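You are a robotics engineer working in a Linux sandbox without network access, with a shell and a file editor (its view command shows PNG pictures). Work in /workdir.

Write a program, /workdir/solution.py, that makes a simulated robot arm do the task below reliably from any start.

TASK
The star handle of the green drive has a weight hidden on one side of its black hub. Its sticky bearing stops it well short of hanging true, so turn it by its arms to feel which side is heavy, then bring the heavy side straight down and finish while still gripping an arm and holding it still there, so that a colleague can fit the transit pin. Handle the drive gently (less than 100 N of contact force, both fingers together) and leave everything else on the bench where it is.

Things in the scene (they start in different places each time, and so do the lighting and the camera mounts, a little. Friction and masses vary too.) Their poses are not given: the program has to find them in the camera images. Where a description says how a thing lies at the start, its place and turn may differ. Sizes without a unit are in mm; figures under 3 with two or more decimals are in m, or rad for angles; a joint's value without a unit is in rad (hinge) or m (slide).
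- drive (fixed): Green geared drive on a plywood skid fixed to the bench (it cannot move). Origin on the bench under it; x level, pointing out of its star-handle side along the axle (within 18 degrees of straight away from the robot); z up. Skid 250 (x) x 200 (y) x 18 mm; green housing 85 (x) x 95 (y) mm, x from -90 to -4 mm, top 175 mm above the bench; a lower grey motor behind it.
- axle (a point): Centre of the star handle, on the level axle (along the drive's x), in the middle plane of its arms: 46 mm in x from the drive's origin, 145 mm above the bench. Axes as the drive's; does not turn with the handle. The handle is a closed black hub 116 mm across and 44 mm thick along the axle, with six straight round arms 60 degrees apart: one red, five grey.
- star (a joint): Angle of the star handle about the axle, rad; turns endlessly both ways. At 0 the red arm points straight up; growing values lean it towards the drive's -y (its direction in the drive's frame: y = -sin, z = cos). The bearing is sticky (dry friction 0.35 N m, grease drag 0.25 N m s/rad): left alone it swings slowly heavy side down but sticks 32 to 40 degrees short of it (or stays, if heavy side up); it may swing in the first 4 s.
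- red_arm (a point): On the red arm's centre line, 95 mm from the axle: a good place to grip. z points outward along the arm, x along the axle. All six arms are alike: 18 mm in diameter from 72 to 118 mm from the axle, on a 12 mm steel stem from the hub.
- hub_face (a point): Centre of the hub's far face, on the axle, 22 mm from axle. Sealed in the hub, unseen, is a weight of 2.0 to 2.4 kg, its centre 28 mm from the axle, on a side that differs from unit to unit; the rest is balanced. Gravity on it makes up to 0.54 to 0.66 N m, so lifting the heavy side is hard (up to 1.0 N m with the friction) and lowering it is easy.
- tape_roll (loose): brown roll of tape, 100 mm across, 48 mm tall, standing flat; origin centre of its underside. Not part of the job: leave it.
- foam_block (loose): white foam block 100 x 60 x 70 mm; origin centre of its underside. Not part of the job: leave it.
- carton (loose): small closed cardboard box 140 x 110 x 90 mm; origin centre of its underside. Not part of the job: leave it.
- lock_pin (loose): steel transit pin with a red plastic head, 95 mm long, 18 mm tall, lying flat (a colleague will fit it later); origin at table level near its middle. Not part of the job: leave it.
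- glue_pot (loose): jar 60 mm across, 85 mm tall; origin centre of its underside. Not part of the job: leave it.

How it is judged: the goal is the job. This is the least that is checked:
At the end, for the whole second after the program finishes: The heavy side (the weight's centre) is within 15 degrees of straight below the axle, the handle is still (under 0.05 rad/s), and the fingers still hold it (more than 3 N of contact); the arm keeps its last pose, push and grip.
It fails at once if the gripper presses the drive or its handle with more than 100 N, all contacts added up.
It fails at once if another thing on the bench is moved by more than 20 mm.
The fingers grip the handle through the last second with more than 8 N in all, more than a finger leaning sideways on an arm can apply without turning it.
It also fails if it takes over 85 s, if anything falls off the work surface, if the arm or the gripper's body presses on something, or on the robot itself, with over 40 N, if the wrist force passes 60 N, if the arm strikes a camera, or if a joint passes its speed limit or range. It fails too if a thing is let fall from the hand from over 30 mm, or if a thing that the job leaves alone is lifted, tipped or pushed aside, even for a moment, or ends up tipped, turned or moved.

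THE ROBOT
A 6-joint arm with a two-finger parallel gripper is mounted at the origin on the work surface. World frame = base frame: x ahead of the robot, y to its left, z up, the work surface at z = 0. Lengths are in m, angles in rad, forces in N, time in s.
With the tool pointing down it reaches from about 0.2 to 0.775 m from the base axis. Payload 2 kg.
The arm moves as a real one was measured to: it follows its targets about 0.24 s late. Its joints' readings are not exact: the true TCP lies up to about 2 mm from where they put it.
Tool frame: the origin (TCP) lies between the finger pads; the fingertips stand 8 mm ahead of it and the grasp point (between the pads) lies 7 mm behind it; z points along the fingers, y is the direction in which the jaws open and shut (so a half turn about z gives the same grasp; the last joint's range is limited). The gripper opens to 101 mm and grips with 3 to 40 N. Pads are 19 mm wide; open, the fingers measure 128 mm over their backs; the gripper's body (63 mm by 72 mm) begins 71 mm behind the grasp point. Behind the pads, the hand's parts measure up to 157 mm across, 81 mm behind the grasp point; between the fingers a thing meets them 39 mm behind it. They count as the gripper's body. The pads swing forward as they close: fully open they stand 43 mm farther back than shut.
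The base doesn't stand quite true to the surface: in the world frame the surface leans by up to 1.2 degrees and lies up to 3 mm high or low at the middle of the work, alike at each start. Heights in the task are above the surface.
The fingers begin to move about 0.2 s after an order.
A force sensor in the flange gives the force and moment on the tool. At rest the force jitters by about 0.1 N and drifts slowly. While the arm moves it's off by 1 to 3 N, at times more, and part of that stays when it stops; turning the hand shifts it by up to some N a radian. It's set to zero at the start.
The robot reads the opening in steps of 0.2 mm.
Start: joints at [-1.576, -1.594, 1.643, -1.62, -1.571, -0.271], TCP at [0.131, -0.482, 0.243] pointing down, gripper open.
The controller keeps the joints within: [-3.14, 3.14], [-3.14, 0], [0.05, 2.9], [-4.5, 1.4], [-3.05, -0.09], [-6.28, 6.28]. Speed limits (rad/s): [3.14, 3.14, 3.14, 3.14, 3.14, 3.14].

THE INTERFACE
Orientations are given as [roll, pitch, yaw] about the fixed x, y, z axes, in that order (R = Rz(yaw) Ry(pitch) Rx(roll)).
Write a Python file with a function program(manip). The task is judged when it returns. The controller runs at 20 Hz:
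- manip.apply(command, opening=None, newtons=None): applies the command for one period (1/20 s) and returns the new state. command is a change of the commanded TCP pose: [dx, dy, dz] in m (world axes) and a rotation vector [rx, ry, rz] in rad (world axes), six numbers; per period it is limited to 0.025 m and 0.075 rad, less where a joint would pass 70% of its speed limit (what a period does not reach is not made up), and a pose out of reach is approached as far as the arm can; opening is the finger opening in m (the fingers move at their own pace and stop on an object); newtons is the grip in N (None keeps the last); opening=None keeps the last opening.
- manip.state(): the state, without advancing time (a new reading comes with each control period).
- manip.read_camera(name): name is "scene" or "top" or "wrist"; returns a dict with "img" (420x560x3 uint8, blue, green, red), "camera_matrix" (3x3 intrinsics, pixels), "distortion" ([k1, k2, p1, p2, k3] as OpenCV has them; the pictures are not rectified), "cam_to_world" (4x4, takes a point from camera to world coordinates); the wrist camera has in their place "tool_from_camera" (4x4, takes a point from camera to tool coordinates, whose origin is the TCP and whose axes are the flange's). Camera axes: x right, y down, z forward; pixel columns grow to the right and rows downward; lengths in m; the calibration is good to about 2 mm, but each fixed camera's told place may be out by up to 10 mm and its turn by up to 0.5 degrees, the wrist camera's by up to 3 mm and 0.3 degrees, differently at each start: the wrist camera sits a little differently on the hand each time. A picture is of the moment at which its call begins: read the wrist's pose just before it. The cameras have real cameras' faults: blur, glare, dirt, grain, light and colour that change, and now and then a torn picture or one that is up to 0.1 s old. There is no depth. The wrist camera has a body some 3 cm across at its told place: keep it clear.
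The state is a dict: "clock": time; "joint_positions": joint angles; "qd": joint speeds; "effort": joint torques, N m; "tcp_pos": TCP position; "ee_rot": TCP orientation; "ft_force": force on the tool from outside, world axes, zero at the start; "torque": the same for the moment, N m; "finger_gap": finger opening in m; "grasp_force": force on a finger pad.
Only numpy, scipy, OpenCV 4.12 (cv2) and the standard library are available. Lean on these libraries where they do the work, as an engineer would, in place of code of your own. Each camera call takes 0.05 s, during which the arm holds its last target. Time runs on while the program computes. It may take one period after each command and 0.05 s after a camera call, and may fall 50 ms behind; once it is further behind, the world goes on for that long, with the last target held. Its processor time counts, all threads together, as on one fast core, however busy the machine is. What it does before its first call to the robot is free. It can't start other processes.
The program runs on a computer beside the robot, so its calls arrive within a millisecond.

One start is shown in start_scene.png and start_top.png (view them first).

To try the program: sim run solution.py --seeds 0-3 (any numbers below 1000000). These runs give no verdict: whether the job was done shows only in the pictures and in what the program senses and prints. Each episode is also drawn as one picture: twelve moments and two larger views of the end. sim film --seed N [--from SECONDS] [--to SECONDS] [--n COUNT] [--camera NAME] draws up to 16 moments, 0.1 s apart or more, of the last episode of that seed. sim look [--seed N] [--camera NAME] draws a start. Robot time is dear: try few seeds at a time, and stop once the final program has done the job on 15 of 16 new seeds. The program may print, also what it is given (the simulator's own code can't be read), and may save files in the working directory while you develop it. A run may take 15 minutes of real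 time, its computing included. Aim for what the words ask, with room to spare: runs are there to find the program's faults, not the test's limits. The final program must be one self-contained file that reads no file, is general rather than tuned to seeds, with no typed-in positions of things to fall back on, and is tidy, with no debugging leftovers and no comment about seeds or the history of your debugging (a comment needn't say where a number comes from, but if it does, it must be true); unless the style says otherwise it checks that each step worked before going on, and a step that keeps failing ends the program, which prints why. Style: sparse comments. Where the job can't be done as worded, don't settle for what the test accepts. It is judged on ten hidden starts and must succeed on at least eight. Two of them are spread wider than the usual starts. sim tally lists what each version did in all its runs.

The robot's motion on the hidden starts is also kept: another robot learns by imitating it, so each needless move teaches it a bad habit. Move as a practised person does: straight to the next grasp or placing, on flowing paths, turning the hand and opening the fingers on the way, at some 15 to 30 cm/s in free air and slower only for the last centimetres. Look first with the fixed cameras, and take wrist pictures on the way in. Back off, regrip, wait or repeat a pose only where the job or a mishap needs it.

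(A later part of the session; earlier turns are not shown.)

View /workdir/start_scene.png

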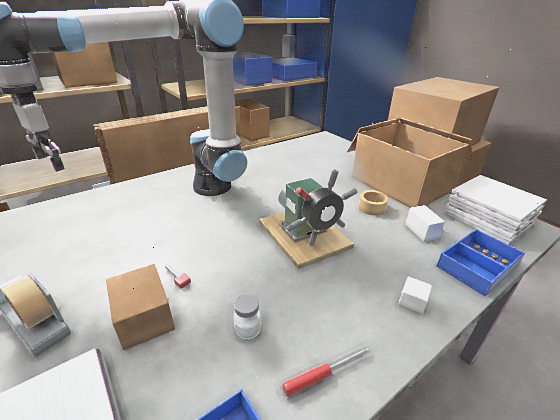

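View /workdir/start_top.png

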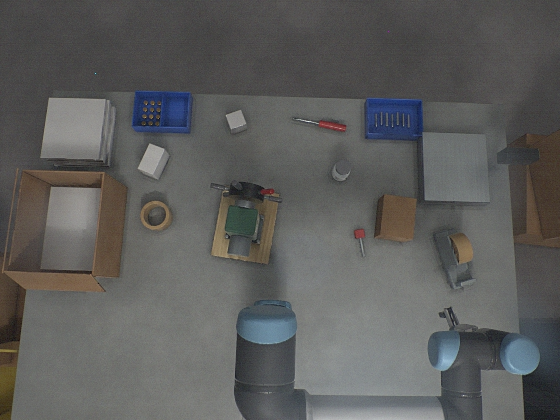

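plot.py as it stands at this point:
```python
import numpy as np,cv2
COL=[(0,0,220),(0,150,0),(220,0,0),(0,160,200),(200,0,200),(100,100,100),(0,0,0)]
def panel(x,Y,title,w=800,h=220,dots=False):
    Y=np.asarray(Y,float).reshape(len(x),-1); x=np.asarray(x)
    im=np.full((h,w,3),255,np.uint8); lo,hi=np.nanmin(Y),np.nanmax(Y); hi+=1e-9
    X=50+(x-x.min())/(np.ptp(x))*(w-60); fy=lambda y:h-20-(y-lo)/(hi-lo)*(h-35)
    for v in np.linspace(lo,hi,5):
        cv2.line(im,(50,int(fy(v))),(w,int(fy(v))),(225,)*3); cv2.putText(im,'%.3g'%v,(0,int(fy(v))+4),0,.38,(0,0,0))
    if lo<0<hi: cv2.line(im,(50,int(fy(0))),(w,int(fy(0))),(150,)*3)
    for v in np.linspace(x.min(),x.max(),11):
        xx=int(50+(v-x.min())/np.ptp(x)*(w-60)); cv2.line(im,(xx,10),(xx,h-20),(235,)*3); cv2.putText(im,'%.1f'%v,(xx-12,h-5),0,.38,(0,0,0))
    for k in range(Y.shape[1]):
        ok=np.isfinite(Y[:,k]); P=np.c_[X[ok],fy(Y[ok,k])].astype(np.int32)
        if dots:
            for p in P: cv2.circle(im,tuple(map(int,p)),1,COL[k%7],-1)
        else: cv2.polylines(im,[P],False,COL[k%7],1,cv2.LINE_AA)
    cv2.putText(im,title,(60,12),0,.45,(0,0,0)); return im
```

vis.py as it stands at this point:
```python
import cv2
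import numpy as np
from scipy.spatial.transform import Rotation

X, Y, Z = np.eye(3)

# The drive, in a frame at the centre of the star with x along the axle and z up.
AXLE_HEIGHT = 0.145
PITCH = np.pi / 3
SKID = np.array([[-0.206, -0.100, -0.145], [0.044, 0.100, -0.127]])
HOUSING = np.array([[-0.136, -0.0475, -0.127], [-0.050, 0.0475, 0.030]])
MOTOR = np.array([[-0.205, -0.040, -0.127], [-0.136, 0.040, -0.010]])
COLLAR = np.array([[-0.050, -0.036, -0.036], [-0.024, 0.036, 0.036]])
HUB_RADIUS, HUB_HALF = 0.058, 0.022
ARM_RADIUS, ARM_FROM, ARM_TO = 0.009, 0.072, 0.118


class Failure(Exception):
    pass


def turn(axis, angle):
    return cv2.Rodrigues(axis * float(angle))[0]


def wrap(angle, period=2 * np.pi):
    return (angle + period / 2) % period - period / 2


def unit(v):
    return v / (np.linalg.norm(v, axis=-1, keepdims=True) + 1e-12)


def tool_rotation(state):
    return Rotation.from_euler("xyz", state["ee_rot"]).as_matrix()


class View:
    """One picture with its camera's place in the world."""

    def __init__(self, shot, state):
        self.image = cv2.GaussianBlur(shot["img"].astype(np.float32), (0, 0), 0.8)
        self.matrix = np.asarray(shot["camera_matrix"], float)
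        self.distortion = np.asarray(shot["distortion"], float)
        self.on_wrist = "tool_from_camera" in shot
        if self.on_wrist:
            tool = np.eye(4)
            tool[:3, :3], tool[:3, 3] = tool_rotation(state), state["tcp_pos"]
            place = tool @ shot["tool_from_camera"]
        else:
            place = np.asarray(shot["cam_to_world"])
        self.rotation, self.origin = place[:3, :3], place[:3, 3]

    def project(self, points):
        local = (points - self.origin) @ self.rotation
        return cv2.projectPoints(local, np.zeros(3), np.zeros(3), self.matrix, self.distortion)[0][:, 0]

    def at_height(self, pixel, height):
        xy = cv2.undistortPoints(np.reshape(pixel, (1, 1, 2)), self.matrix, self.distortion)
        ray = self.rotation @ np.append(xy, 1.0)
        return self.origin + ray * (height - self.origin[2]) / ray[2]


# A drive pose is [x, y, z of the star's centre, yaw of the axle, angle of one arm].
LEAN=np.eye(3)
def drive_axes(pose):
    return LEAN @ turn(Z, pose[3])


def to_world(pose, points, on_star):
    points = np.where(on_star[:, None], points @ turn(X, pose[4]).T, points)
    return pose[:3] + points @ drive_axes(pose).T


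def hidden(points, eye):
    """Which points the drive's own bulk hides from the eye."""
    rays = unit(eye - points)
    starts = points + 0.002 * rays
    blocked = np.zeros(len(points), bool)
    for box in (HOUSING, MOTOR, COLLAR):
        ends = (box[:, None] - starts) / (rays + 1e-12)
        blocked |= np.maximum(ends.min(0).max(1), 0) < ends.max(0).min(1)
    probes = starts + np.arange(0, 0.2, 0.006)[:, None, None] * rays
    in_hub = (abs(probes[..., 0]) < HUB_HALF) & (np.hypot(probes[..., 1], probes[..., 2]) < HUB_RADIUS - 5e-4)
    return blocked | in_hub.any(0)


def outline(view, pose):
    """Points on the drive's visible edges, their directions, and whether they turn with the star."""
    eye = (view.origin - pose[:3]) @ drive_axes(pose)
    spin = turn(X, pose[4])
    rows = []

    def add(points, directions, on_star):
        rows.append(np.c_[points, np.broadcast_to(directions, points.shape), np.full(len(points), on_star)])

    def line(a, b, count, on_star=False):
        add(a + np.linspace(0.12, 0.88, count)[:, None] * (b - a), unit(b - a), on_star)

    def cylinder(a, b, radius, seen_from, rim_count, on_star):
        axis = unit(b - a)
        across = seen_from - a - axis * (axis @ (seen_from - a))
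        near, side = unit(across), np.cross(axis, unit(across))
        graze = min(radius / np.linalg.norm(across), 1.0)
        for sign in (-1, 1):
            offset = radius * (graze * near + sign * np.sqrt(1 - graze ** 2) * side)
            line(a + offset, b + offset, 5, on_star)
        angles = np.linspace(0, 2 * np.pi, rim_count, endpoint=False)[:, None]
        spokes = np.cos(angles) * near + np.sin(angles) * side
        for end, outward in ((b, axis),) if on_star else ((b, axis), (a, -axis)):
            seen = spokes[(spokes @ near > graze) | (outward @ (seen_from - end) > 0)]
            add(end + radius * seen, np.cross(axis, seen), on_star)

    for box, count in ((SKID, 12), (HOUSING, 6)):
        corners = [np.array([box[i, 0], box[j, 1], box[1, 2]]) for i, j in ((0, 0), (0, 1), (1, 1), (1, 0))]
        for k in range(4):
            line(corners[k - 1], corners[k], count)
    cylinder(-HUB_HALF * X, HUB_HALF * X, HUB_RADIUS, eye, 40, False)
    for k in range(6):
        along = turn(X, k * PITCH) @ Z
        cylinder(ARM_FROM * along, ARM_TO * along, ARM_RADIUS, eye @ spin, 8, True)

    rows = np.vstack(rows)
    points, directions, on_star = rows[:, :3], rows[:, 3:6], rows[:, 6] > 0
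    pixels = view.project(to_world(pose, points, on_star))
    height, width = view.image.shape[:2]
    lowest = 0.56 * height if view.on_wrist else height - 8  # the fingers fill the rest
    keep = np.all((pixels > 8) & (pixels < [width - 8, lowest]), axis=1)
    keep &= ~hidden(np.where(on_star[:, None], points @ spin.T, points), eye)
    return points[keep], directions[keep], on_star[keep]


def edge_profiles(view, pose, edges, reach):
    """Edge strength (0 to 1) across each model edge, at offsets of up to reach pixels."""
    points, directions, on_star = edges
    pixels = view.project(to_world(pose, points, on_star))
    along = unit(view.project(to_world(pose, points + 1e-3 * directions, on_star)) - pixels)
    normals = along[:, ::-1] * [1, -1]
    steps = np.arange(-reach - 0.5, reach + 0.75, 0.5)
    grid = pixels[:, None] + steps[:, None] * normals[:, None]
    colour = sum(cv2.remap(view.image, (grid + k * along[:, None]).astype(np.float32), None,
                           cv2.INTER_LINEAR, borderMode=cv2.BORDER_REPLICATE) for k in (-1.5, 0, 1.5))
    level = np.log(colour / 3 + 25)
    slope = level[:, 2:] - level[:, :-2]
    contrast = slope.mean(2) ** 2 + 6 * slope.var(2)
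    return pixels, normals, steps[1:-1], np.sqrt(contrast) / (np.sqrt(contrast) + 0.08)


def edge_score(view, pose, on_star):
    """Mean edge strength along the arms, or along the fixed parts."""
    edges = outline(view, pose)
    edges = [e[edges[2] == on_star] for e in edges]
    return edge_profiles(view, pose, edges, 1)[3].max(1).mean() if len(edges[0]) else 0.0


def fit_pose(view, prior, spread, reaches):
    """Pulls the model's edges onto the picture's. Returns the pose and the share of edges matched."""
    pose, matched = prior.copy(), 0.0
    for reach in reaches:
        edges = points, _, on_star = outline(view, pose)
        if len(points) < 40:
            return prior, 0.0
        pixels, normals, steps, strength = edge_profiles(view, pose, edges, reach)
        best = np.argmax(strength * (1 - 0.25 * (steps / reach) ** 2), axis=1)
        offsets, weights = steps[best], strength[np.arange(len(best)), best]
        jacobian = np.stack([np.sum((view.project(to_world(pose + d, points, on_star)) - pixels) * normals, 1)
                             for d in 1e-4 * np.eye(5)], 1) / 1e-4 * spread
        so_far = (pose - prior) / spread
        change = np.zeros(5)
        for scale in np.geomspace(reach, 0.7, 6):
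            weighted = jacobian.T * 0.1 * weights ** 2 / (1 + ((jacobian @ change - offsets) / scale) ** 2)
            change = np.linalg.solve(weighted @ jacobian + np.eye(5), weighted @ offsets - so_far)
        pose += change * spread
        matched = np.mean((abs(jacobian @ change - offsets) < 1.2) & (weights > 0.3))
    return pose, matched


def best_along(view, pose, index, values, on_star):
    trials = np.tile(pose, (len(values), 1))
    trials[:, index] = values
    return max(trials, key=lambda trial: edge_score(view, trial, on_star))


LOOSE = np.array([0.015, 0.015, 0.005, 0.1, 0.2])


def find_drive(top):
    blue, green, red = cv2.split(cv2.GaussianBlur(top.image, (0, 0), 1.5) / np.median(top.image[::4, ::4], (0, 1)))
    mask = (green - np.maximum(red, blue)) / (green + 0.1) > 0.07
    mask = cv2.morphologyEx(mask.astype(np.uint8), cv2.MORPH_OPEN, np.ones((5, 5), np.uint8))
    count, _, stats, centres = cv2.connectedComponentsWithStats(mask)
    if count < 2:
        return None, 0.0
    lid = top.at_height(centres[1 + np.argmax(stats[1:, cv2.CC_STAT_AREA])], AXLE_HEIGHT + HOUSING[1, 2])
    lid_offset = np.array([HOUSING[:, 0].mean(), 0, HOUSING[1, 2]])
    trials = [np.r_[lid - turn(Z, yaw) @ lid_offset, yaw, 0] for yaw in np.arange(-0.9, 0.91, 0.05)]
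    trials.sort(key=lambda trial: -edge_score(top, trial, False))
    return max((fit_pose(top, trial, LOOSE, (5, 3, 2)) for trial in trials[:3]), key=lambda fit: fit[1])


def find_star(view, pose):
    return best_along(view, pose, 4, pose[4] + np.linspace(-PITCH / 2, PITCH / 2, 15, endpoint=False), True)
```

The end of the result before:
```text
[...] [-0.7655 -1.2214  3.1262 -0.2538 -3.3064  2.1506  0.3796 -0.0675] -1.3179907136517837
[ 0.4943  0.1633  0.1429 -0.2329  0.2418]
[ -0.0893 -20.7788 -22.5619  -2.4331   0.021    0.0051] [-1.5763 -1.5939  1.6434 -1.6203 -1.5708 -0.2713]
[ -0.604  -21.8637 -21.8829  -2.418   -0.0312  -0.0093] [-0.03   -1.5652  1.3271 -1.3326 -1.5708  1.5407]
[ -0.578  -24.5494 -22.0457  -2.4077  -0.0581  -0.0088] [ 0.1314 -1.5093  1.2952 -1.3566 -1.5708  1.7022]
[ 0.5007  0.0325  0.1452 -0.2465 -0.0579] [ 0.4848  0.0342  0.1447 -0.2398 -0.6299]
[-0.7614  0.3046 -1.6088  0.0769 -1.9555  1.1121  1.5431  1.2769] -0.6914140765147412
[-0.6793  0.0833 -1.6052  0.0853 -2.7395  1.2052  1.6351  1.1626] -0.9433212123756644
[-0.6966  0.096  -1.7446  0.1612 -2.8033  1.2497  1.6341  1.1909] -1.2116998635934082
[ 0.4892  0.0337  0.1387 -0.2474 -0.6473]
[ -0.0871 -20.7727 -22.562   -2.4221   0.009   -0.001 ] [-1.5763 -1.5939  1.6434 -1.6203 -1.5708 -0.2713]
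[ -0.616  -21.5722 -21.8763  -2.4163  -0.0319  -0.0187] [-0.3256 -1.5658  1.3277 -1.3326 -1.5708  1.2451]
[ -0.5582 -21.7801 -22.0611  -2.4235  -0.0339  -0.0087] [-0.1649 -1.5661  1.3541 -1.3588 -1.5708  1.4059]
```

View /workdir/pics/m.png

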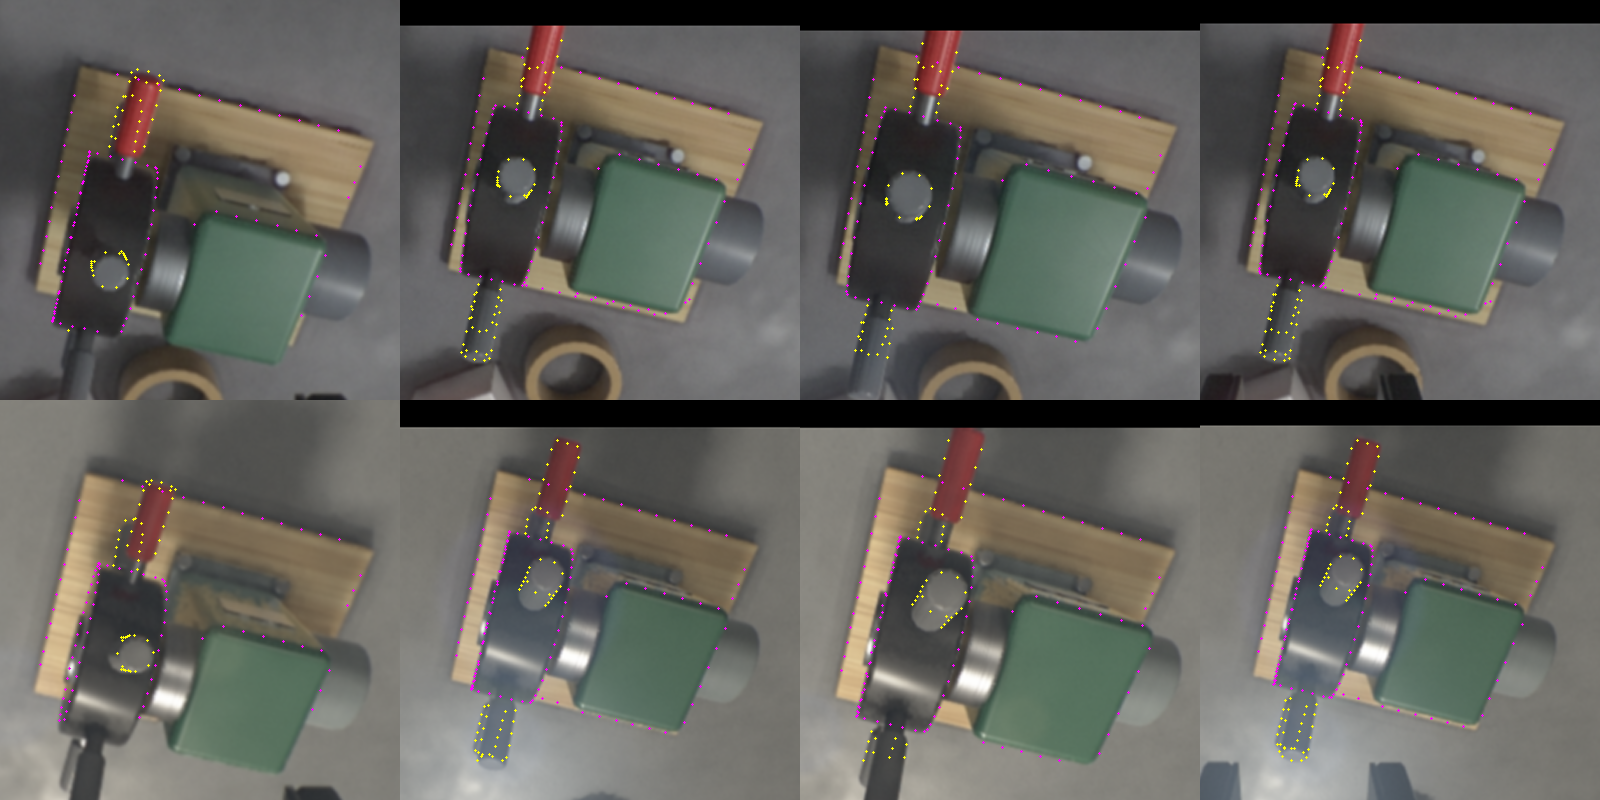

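```bash
cd /workdir; python3 - <<'E'
s=open('vis.py').read()
a=s.index("# A drive pose is"); b=s.index("def to_world(")
s=s[:a]+'''# A drive pose is [x, y, z of the star's centre, yaw, angle of one arm, lean about x, lean about y].
def drive_axes(pose):
    return cv2.Rodrigues(np.r_[pose[5:], 0.0])[0] @ turn(Z, pose[3])


'''+s[b:]
s=s.replace("np.eye(5)","np.eye(7)").replace("np.zeros(5)","np.zeros(7)")
a=s.index("    pixels = view.project(to_world(pose, points, on_star))\n    height"); b=s.index("def edge_profiles")
s=s[:a]+'''    keep = view.shows(to_world(pose, points, on_star))
    keep &= ~hidden(np.where(on_star[:, None], points @ spin.T, points), eye)
    return points[keep], directions[keep], on_star[keep]


'''+s[b:]
s=s.replace("    def at_height(",'''    def shows(self, points):
        column, row = self.project(points).T
        height, width = self.image.shape[:2]
        lowest = height - 8
        if self.on_wrist:  # the fingers fill the bottom, but for the gap between them
            lowest = height * np.where(abs(column - self.matrix[0, 2]) < 28, 0.69, 0.53)
        ahead = unit(points - self.origin) @ self.rotation[:, 2] > 0.6
        return ahead & (column > 8) & (column < width - 8) & (row > 8) & (row < lowest)

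    def at_height(''')
a=s.index("def edge_score"); b=s.index("def fit_pose")
s=s[:a]+'''def body_score(view, pose):
    edges = outline(view, pose)
    edges = [part[~edges[2]] for part in edges]
    return edge_profiles(view, pose, edges, 1)[3].max(1).mean() if len(edges[0]) else 0.0


'''+s[b:]
a=s.index("def best_along"); b=s.index("def find_drive")
s=s[:a]+s[b:]
s=s.replace("\n\nclass Failure","POSE_SPREAD = np.array([0.015, 0.015, 0.005, 0.05, 0.1, 0.012, 0.012])\n\n\nclass Failure").replace("LOOSE","POSE_SPREAD")
s=s.replace("yaw, 0] for","yaw, 0, 0, 0] for").replace("edge_score(top, trial, False)","body_score(top, trial)")
s=s[:s.index("def find_star")]+'''def find_arms(view, pose):
    """The pose with its star turned, by under half a pitch, to where the picture shows the arms."""
    eye = (view.origin - pose[:3]) @ drive_axes(pose)
    trials = 30
    index, radius, sign = (a.reshape(-1, 1) for a in np.meshgrid(
        np.arange(6 * trials), np.linspace(ARM_FROM + 0.006, ARM_TO - 0.004, 3), (-1, 1)))
    angles = pose[4] + index * PITCH / trials
    along = np.cos(angles) * Z - np.sin(angles) * Y
    points = radius * along + sign * ARM_RADIUS * unit(np.cross(along, eye))
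    edges = points, along, np.zeros(len(points), bool)
    keep = view.shows(to_world(pose, points, edges[2])) & ~hidden(points, eye)
    pose = pose.copy()
    if keep.any():
        strength = edge_profiles(view, pose, [part[keep] for part in edges], 0.5)[3].max(1)
        trial = index[keep, 0] % trials
        score = np.bincount(trial, strength - strength.mean(), trials)
        pose[4] += wrap(np.argmax(score) * PITCH / trials, PITCH)
    return pose
'''
open('vis.py','w').write(s)
s=open('tv.py').read().replace('LOOSE','POSE_SPREAD').replace('find_star','find_arms')
s=s.replace("w,m=fit_pose(v,q,POSE_SPREAD,(14,8,4,2) if v.on_wrist else (3,2));","w,m=fit_pose(v,q,POSE_SPREAD,(14,6) if v.on_wrist else (3,));w=find_arms(v,w);w,m=fit_pose(v,w,POSE_SPREAD,(4,2));")
open('tv.py','w').write(s)
E
python3 tv.py
python3 - <<'E'
import pickle,glob,numpy as np
np.set_printoptions(precision=4,suppress=True,linewidth=150)
log,pics=pickle.load(open(sorted(glob.glob('/workdir/data/e1_*'))[0],'rb'))
for l in log[100:132]: print(round(l[3]['clock'],2),l[1],l[3]['tcp_pos'])
E
```

View /workdir/pics/m.png

```text
[ 0.5392 -0.1331  0.145   0.0022  0.047   0.0006  0.0005] 0.84 [ 0.5398 -0.1247  0.1423  0.0322  0.278   0.0029  0.0002] 0.86 0.2
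[ 0.5382 -0.1287  0.145   0.0513 -0.0017  0.0004 -0.0003] 0.86 [ 0.5382 -0.1231  0.1413  0.0523 -0.0718  0.0018  0.0004] 0.94 0.17
[ 0.5386 -0.1319  0.145   0.0123  0.0185  0.0002  0.0006] 0.75 [ 0.5392 -0.1249  0.1422  0.0434 -0.4714  0.0011  0.0006] 0.91 0.17
[ 0.4563 -0.1437  0.1452 -0.257  -0.0213  0.0004  0.0005] 0.77 [ 0.4376 -0.1455  0.1474 -0.2896 -0.3911  0.0008  0.0014] 0.96 0.21
[ 0.457  -0.1425  0.1452 -0.2505 -0.0464 -0.0003  0.0007] 0.78 [ 0.4407 -0.1463  0.1468 -0.2817 -0.3291 -0.0006  0.0016] 0.84 0.22
[ 0.457  -0.1423  0.1452 -0.2496 -0.0438 -0.0002  0.0008] 0.8 [ 0.4359 -0.145   0.1469 -0.2867 -0.3543  0.0004  0.0027] 0.94 0.23
[ 0.5013  0.0335  0.1452 -0.2383 -0.0074  0.0014  0.0005] 0.93 [ 0.4844  0.0354  0.1442 -0.2289 -0.1612  0.0015  0.0021] 0.92 0.22
[ 0.5002  0.0303  0.1451 -0.2591  0.0789  0.003   0.0003] 0.94 [ 0.4847  0.035   0.1449 -0.2424  0.0939  0.0045  0.0004] 0.95 0.22
[ 0.4998  0.0316  0.1451 -0.2634  0.0406  0.0021  0.0001] 0.88 [ 0.4848  0.0348  0.1448 -0.2444  0.2605  0.0043  0.001 ] 0.93 0.22
[ 0.4847  0.176   0.1452 -0.2472  0.0019  0.0018  0.0013] 0.9 [ 0.4878  0.1654  0.1424 -0.2283 -0.0276  0.0024  0.0022] 0.86 0.23
[ 0.4838  0.1755  0.1452 -0.2567  0.0033  0.0015  0.0013] 0.83 [ 0.4877  0.166   0.1426 -0.2314  0.1332  0.0034  0.001 ] 0.88 0.22
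[ 0.4836  0.1748  0.1451 -0.2594  0.0256  0.0023  0.001 ] 0.84 [ 0.4877  0.1656  0.1429 -0.2352  0.2117  0.0032  0.0009] 0.88 0.23
[ 0.5113 -0.0673  0.1449 -0.2663  0.084   0.0022 -0.0007] 0.9 [ 0.5068 -0.0622  0.1448 -0.2422  0.1095  0.0031 -0.0007] 0.92 0.22
[ 0.5114 -0.0673  0.1449 -0.2666  0.0843  0.0022 -0.0006] 0.91 [ 0.5066 -0.0621  0.1448 -0.2419  0.1084  0.003  -0.0004] 0.92 0.22
[ 0.5104 -0.0693  0.145  -0.291   0.0773  0.002  -0.0006] 0.88 [ 0.5069 -0.0624  0.1451 -0.2463  0.1101  0.0027 -0.0002] 0.93 0.22
[ 0.4784  0.127   0.1451 -0.1094 -0.0177  0.0013  0.0003] 0.88 [ 0.4726  0.1263  0.1444 -0.1151 -0.2     0.0012  0.0029] 0.97 0.22
[ 0.4779  0.127   0.145  -0.1016 -0.0149  0.0012  0.0001] 0.76 [ 0.472   0.1265  0.1444 -0.1139 -0.5395  0.0014  0.0022] 0.96 0.22
[ 0.4782  0.1218  0.145  -0.1649  0.0484  0.0021  0.0003] 0.83 [ 0.4738  0.1243  0.1453 -0.1446  0.3146  0.0035  0.0012] 0.94 0.22
[ 0.4846  0.1766  0.1452 -0.244  -0.0135  0.0014  0.0013] [ 0.4875  0.1658  0.1423 -0.2273 -0.0062  0.0026  0.002 ]
True [ 0.4946  0.1651  0.1422 -0.2349  0.2554  0.0066  0.0045] 0.8554216867469879 0.027858569000000166
True [ 0.4948  0.1641  0.1389 -0.2293  0.2661  0.006   0.0031] 0.8292682926829268 0.028298642000000207
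False [ 0.4872  0.1662  0.1419 -0.2295  0.2562  0.0039  0.0022] 0.9086538461538461 0.020647864999999932
True [ 0.4946  0.1638  0.1399 -0.2286  0.2595  0.0085  0.0037] 0.831081081081081 0.025252770999999896
False [ 0.4872  0.1662  0.1418 -0.2273  0.2543  0.004   0.0024] 0.9182692307692307 0.020292616999999957
True [ 0.4948  0.164   0.139  -0.2295  0.2595  0.0072  0.0041] 0.8058823529411765 0.024537042000000397
[ 0.501   0.0336  0.1452 -0.2361 -0.0261  0.001  -0.    ] [ 0.4843  0.0353  0.1442 -0.2268 -0.1251  0.0013  0.0007]
True [ 0.4874  0.0347  0.1438 -0.2416 -0.0292  0.002  -0.0033] 0.6012269938650306 0.02585722600000029
True [ 0.4895  0.0335  0.1404 -0.2478 -0.634   0.0091  0.0093] 0.8387096774193549 0.026876648000000003
False [ 0.4823  0.0367  0.1428 -0.2295 -0.6364  0.0027  0.0011] 0.8779342723004695 0.01961933800000004
True [ 0.4894  0.0336  0.1409 -0.2484 -0.629   0.0071  0.008 ] 0.8742857142857143 0.026289894999999674
False [ 0.4825  0.0365  0.1428 -0.2307 -0.6344  0.0027  0.0012] 0.8779342723004695 0.021537990999999757
True [ 0.4895  0.0333  0.1402 -0.2487 -0.6341  0.0088  0.009 ] 0.851063829787234 0.02832776300000006
5.2 [0.4872 0.1996 0.335 ] [0.4872 0.1992 0.3351]
5.25 [0.4872 0.1996 0.335 ] [0.4872 0.1994 0.3351]
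5.3 [0.4872 0.1996 0.335 ] [0.4872 0.1994 0.335 ]
5.35 [0.4872 0.1996 0.335 ] [0.4872 0.1995 0.335 ]
5.5 [0.4872 0.1996 0.3344] [0.4872 0.1996 0.335 ]
5.55 [0.4872 0.1996 0.3325] [0.4872 0.1996 0.335 ]
5.6 [0.4872 0.1996 0.3295] [0.4872 0.1995 0.3348]
5.65 [0.4872 0.1996 0.3256] [0.4872 0.1996 0.3341]
5.7 [0.4872 0.1996 0.3208] [0.4872 0.1996 0.3329]
5.75 [0.4872 0.1996 0.3156] [0.4873 0.1996 0.331 ]
5.8 [0.4872 0.1996 0.31  ] [0.4873 0.1996 0.3283]
5.85 [0.4872 0.1996 0.3044] [0.4873 0.1996 0.3249]
5.9 [0.4872 0.1996 0.2992] [0.4874 0.1996 0.3209]
5.95 [0.4872 0.1996 0.2944] [0.4874 0.1996 0.3164]
6.0 [0.4872 0.1996 0.2905] [0.4874 0.1996 0.3116]
6.05 [0.4872 0.1996 0.2875] [0.4874 0.1996 0.3069]
6.1 [0.4872 0.1996 0.2856] [0.4874 0.1996 0.3022]
6.15 [0.4872 0.1996 0.285 ] [0.4874 0.1996 0.298 ]
6.2 [0.4872 0.1996 0.285 ] [0.4873 0.1996 0.2944]
6.25 [0.4872 0.1996 0.285 ] [0.4872 0.1996 0.2916]
6.3 [0.4872 0.1996 0.285 ] [0.4872 0.1996 0.2895]
6.35 [0.4872 0.1996 0.285 ] [0.4872 0.1996 0.288 ]
6.4 [0.4872 0.1996 0.285 ] [0.4872 0.1996 0.2871]
6.45 [0.4872 0.1996 0.285 ] [0.4872 0.1996 0.2863]
6.5 [0.4872 0.1996 0.285 ] [0.4872 0.1996 0.2859]
6.55 [0.4872 0.1996 0.285 ] [0.4872 0.1996 0.2856]
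6.6 [0.4872 0.1996 0.285 ] [0.4872 0.1996 0.2854]
6.65 [0.4872 0.1996 0.285 ] [0.4872 0.1996 0.2853]
6.7 [0.4872 0.1996 0.285 ] [0.4872 0.1996 0.2852]
6.75 [0.4872 0.1996 0.285 ] [0.4872 0.1995 0.2851]
6.9 [0.4872 0.1996 0.2858] [0.4872 0.1996 0.285 ]
6.95 [0.4872 0.1996 0.288 ] [0.4872 0.1996 0.2851]
```

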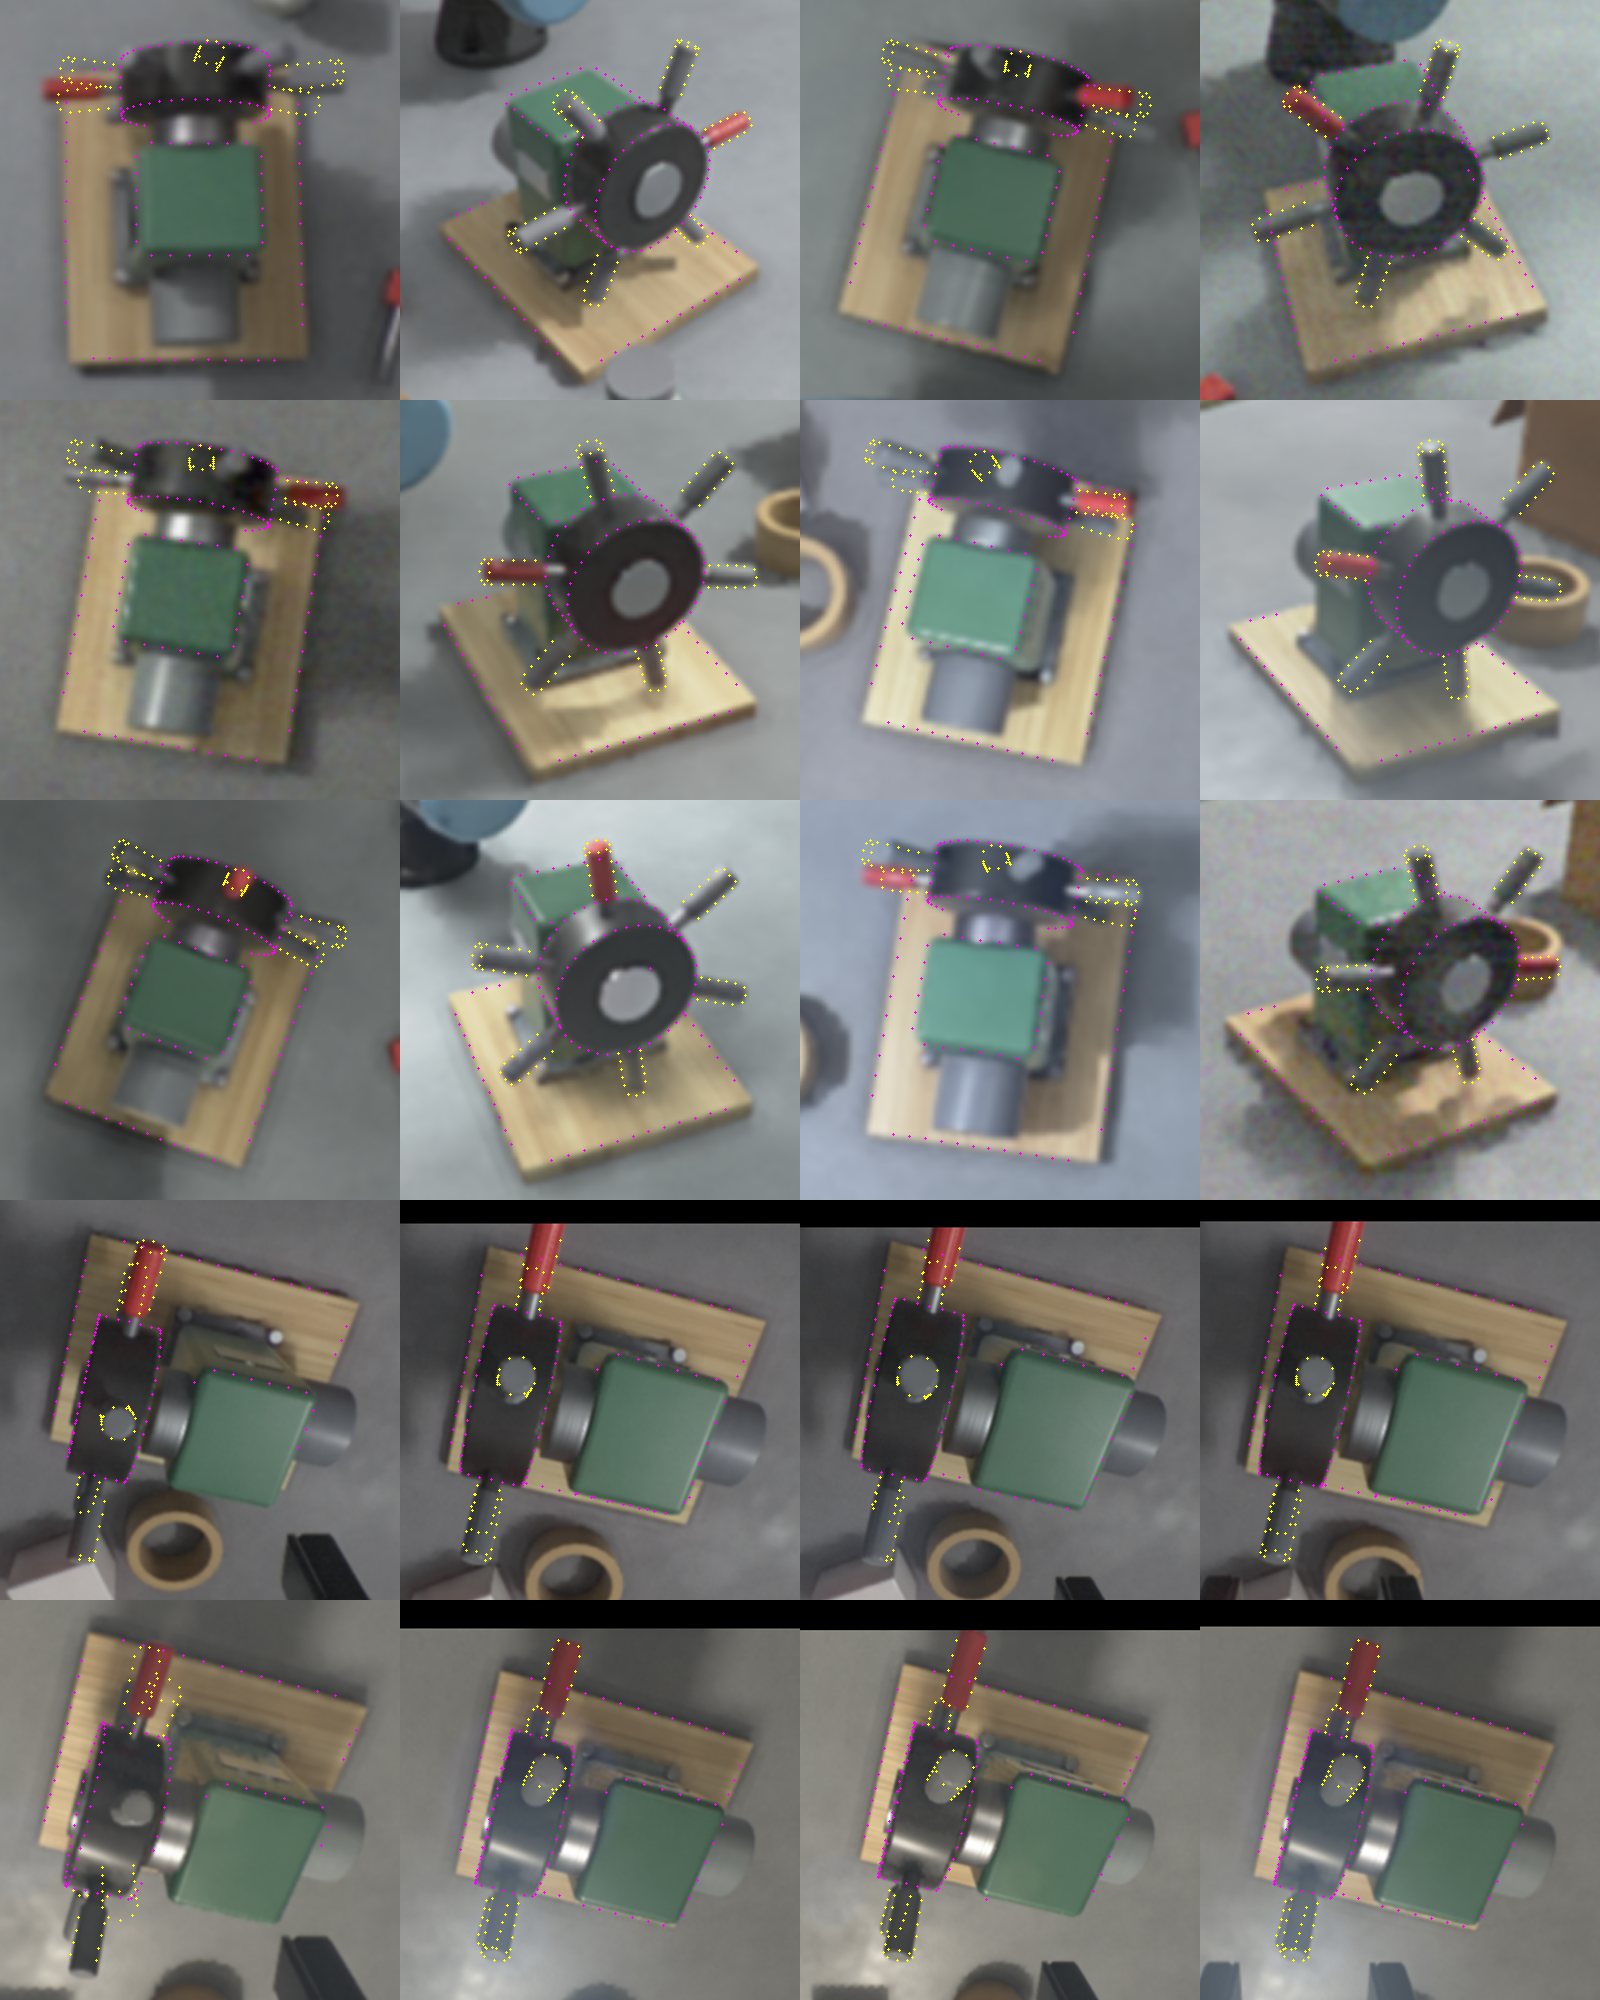

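```bash
cd /workdir; cat > exp2_tail.py <<'E'
import pickle
Ro=Rotation
def program(manip):
    cv2.setNumThreads(1)
    log=[];stars=[]
    def pic(n):
        s=manip.state(); return View(manip.read_camera(n),s)
    p,m=find_drive(pic('top')); v=pic('scene'); q=fit_pose(v,p,POSE_SPREAD,(8,5))[0]; q=fit_pose(v,find_arms(v,q),POSE_SPREAD,(4,3,2))[0]
    def star():
        t=manip.state()['clock']; v=pic('scene'); q[4]=fit_pose(v,find_arms(v,q),POSE_SPREAD*[.1,.1,.1,.1,1,.1,.1],(2,))[0][4]; stars.append((t,q[4]))
    s=manip.state(); cur=[s['tcp_pos'].copy(),Ro.from_euler('xyz',s['ee_rot'])]
    def go(p,R,tag,op=None,N=None):
        s=manip.apply(np.r_[p-cur[0],(R*cur[1].inv()).as_rotvec()],op,N); cur[:]=[p,R]; log.append((tag,p,R.as_rotvec(),s)); return s
    def line(p,R,T,tag,op=None):
        p0,R0=cur; rv=(R*R0.inv()).as_rotvec(); N=int(T*20)
        for i in range(1,N+1):
            a=.5-.5*np.cos(np.pi*i/N); go(p0+a*(p-p0),Ro.from_rotvec(a*rv)*R0,tag,op)
    def hold(T,op=None):
        for i in range(int(T*20)): go(*cur,'hold',op)
    D=np.array([[0,-1,0],[-1,0,0],[0,0,-1.]])
    line(q[:3]+[0,0,.17],Ro.from_matrix(drive_axes(q)@D),3,'mv'); hold(1,.045); star()
    w,m=fit_pose(pic('wrist'),q,POSE_SPREAD,(14,6,4,2)); print(q,w,m)
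    A=drive_axes(w); a0=wrap(w[4],PITCH); C=w[:3].copy()
    def pose(t): return C+A@turn(X,t)@(turn(X,a0)@Z*.1-.007*Z),Ro.from_matrix(A@turn(X,t)@D)
    line(*pose(0),1,'mv'); hold(1); cv2.imwrite('pics/w%d.png'%(abs(C[1])*1e3),pic('wrist').image.astype(np.uint8))
    F0=np.mean([l[3]['ft_force'] for l in log[-8:]],0)
    def comply(t,tag,op=None,N=None):
        s=go(*pose(t),tag,op,N); F=s['ft_force']-F0
        if np.linalg.norm(F)>40: hold(1,.06); raise Failure('force')
        tan=A@turn(X,a0+t)@Y; C[:]+=(F-tan*(F@tan))*.05*6e-5
    def sweep(th,t1):
        N=int((abs(t1-th)/.4+.3)*20)
        for i in range(1,N+1): comply(th+(t1-th)*(.5-.5*np.cos(np.pi*i/N)),'arc')
        for i in range(12): comply(t1,'stop')
        star()
    try:
        for i in range(30): comply(0,'close',0,8)
        for i in range(20): comply(0,'close',0,25)
        star()
        sweep(0,.8);sweep(.8,-.8);sweep(-.8,0)
        hold(1.5,.045); star()
    finally: pickle.dump((log,stars,w,a0),open('data/e2_%d.pkl'%(abs(w[1])*1e3),'wb'))
E
cat vis.py exp2_tail.py > exp2.py; sim run exp2.py --seeds 1,4
cat > an2.py <<'E'
import pickle,glob
from plot import *
from vis import *
cols=[]
for f in sorted(glob.glob('data/e2_*')):
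    log,stars,w,a0=pickle.load(open(f,'rb')); S=[l[3] for l in log]; g=lambda k:np.array([s[k] for s in S]); t=g('clock'); print(np.round(stars,3).tolist(),a0)
    R=Rotation.from_euler('xyz',g('ee_rot')); 
    cols.append(np.vstack([panel(t,(np.array([l[1] for l in log])-w[:3])@drive_axes(w)[:,0]*(t>6)*1e3,'cmd x'),panel(t,R.inv().apply(g('ft_force')),'F tool'),panel(t,R.inv().apply(g('torque')),'M tool'),panel(t,np.c_[g('grasp_force'),g('finger_gap').clip(0,.05)*1e3],'grip'),panel(t,g('effort')[:,3:],'eff3-5')]))
cv2.imwrite('pics/p.png',np.hstack(cols))
E
python3 an2.py
```

View /workdir/pics/p.png

```text
seed 1: ran (22.57 s, 0.07 s of it while the program computed)
  peaks (forces smoothed over 0.04 s; joint_speed as a share of its limit): {'wrist_N': 34.41, 'joint_speed': 0.43}
  printed:
    [ 0.48771543  0.16584244  0.14230971 -0.22653651  0.26350272  0.00288596
      0.00179682] [ 0.49536772  0.16397758  0.14142885 -0.23053453  0.26398357  0.00525828
      0.00286483] 0.8117647058823529
seed 4: stopped at 5.16 s: the force at the wrist passed 60 N (5.16 s, 0.07 s of it while the program computed)
  peaks (forces smoothed over 0.04 s; joint_speed as a share of its limit): {'wrist_N': 60.62, 'joint_speed': 0.3}
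  printed:
    [ 0.50652478 -0.06213887  0.1447788  -0.24184789  0.11045988  0.00324637
     -0.00059039] [ 0.50515064 -0.06291421  0.14402975 -0.2579863   0.12899257  0.00615338
     -0.00091757] 0.35119047619047616
seed 1 drawn, picture: /workdir/pics/film_10_1.png
seed 4 drawn, picture: /workdir/pics/film_10_4.png
2 run
[[4.167, 0.264], [8.817, 0.285], [11.767, 0.076], [16.717, 0.464], [19.667, 0.281], [21.217, 0.275]] 0.2639835734882362
```

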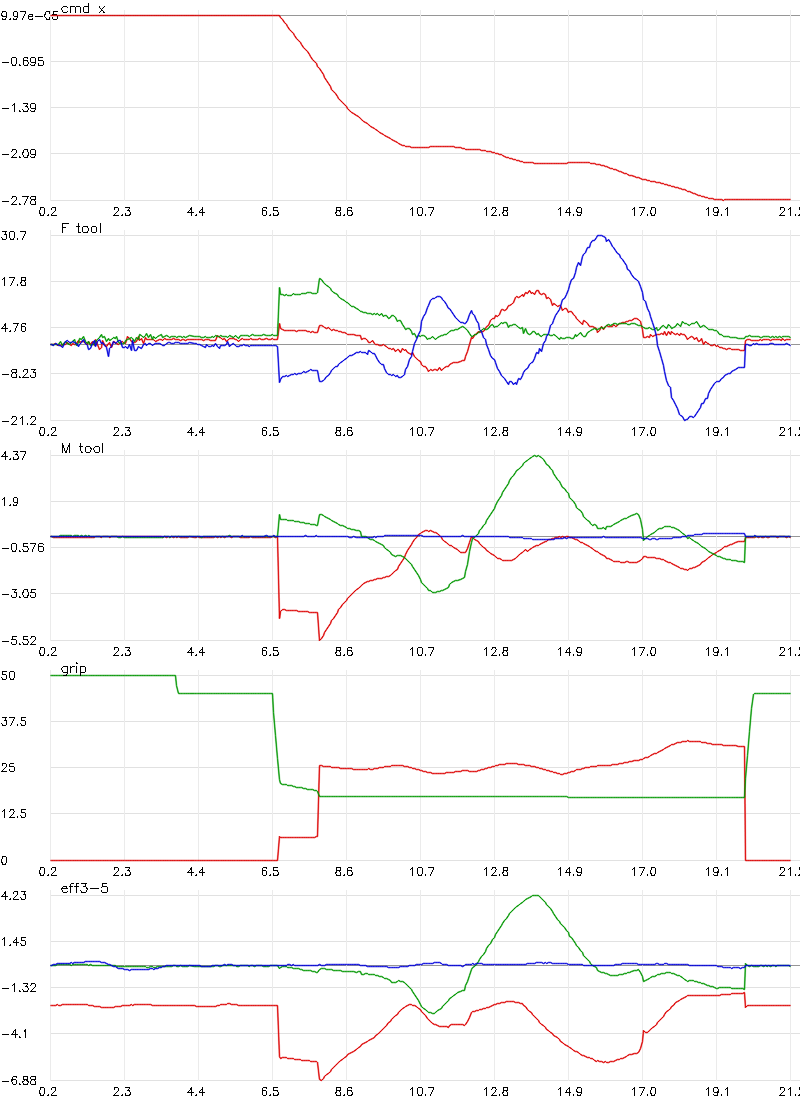

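View /workdir/pics/film_10_4.png

View /workdir/pics/film_10_1.png

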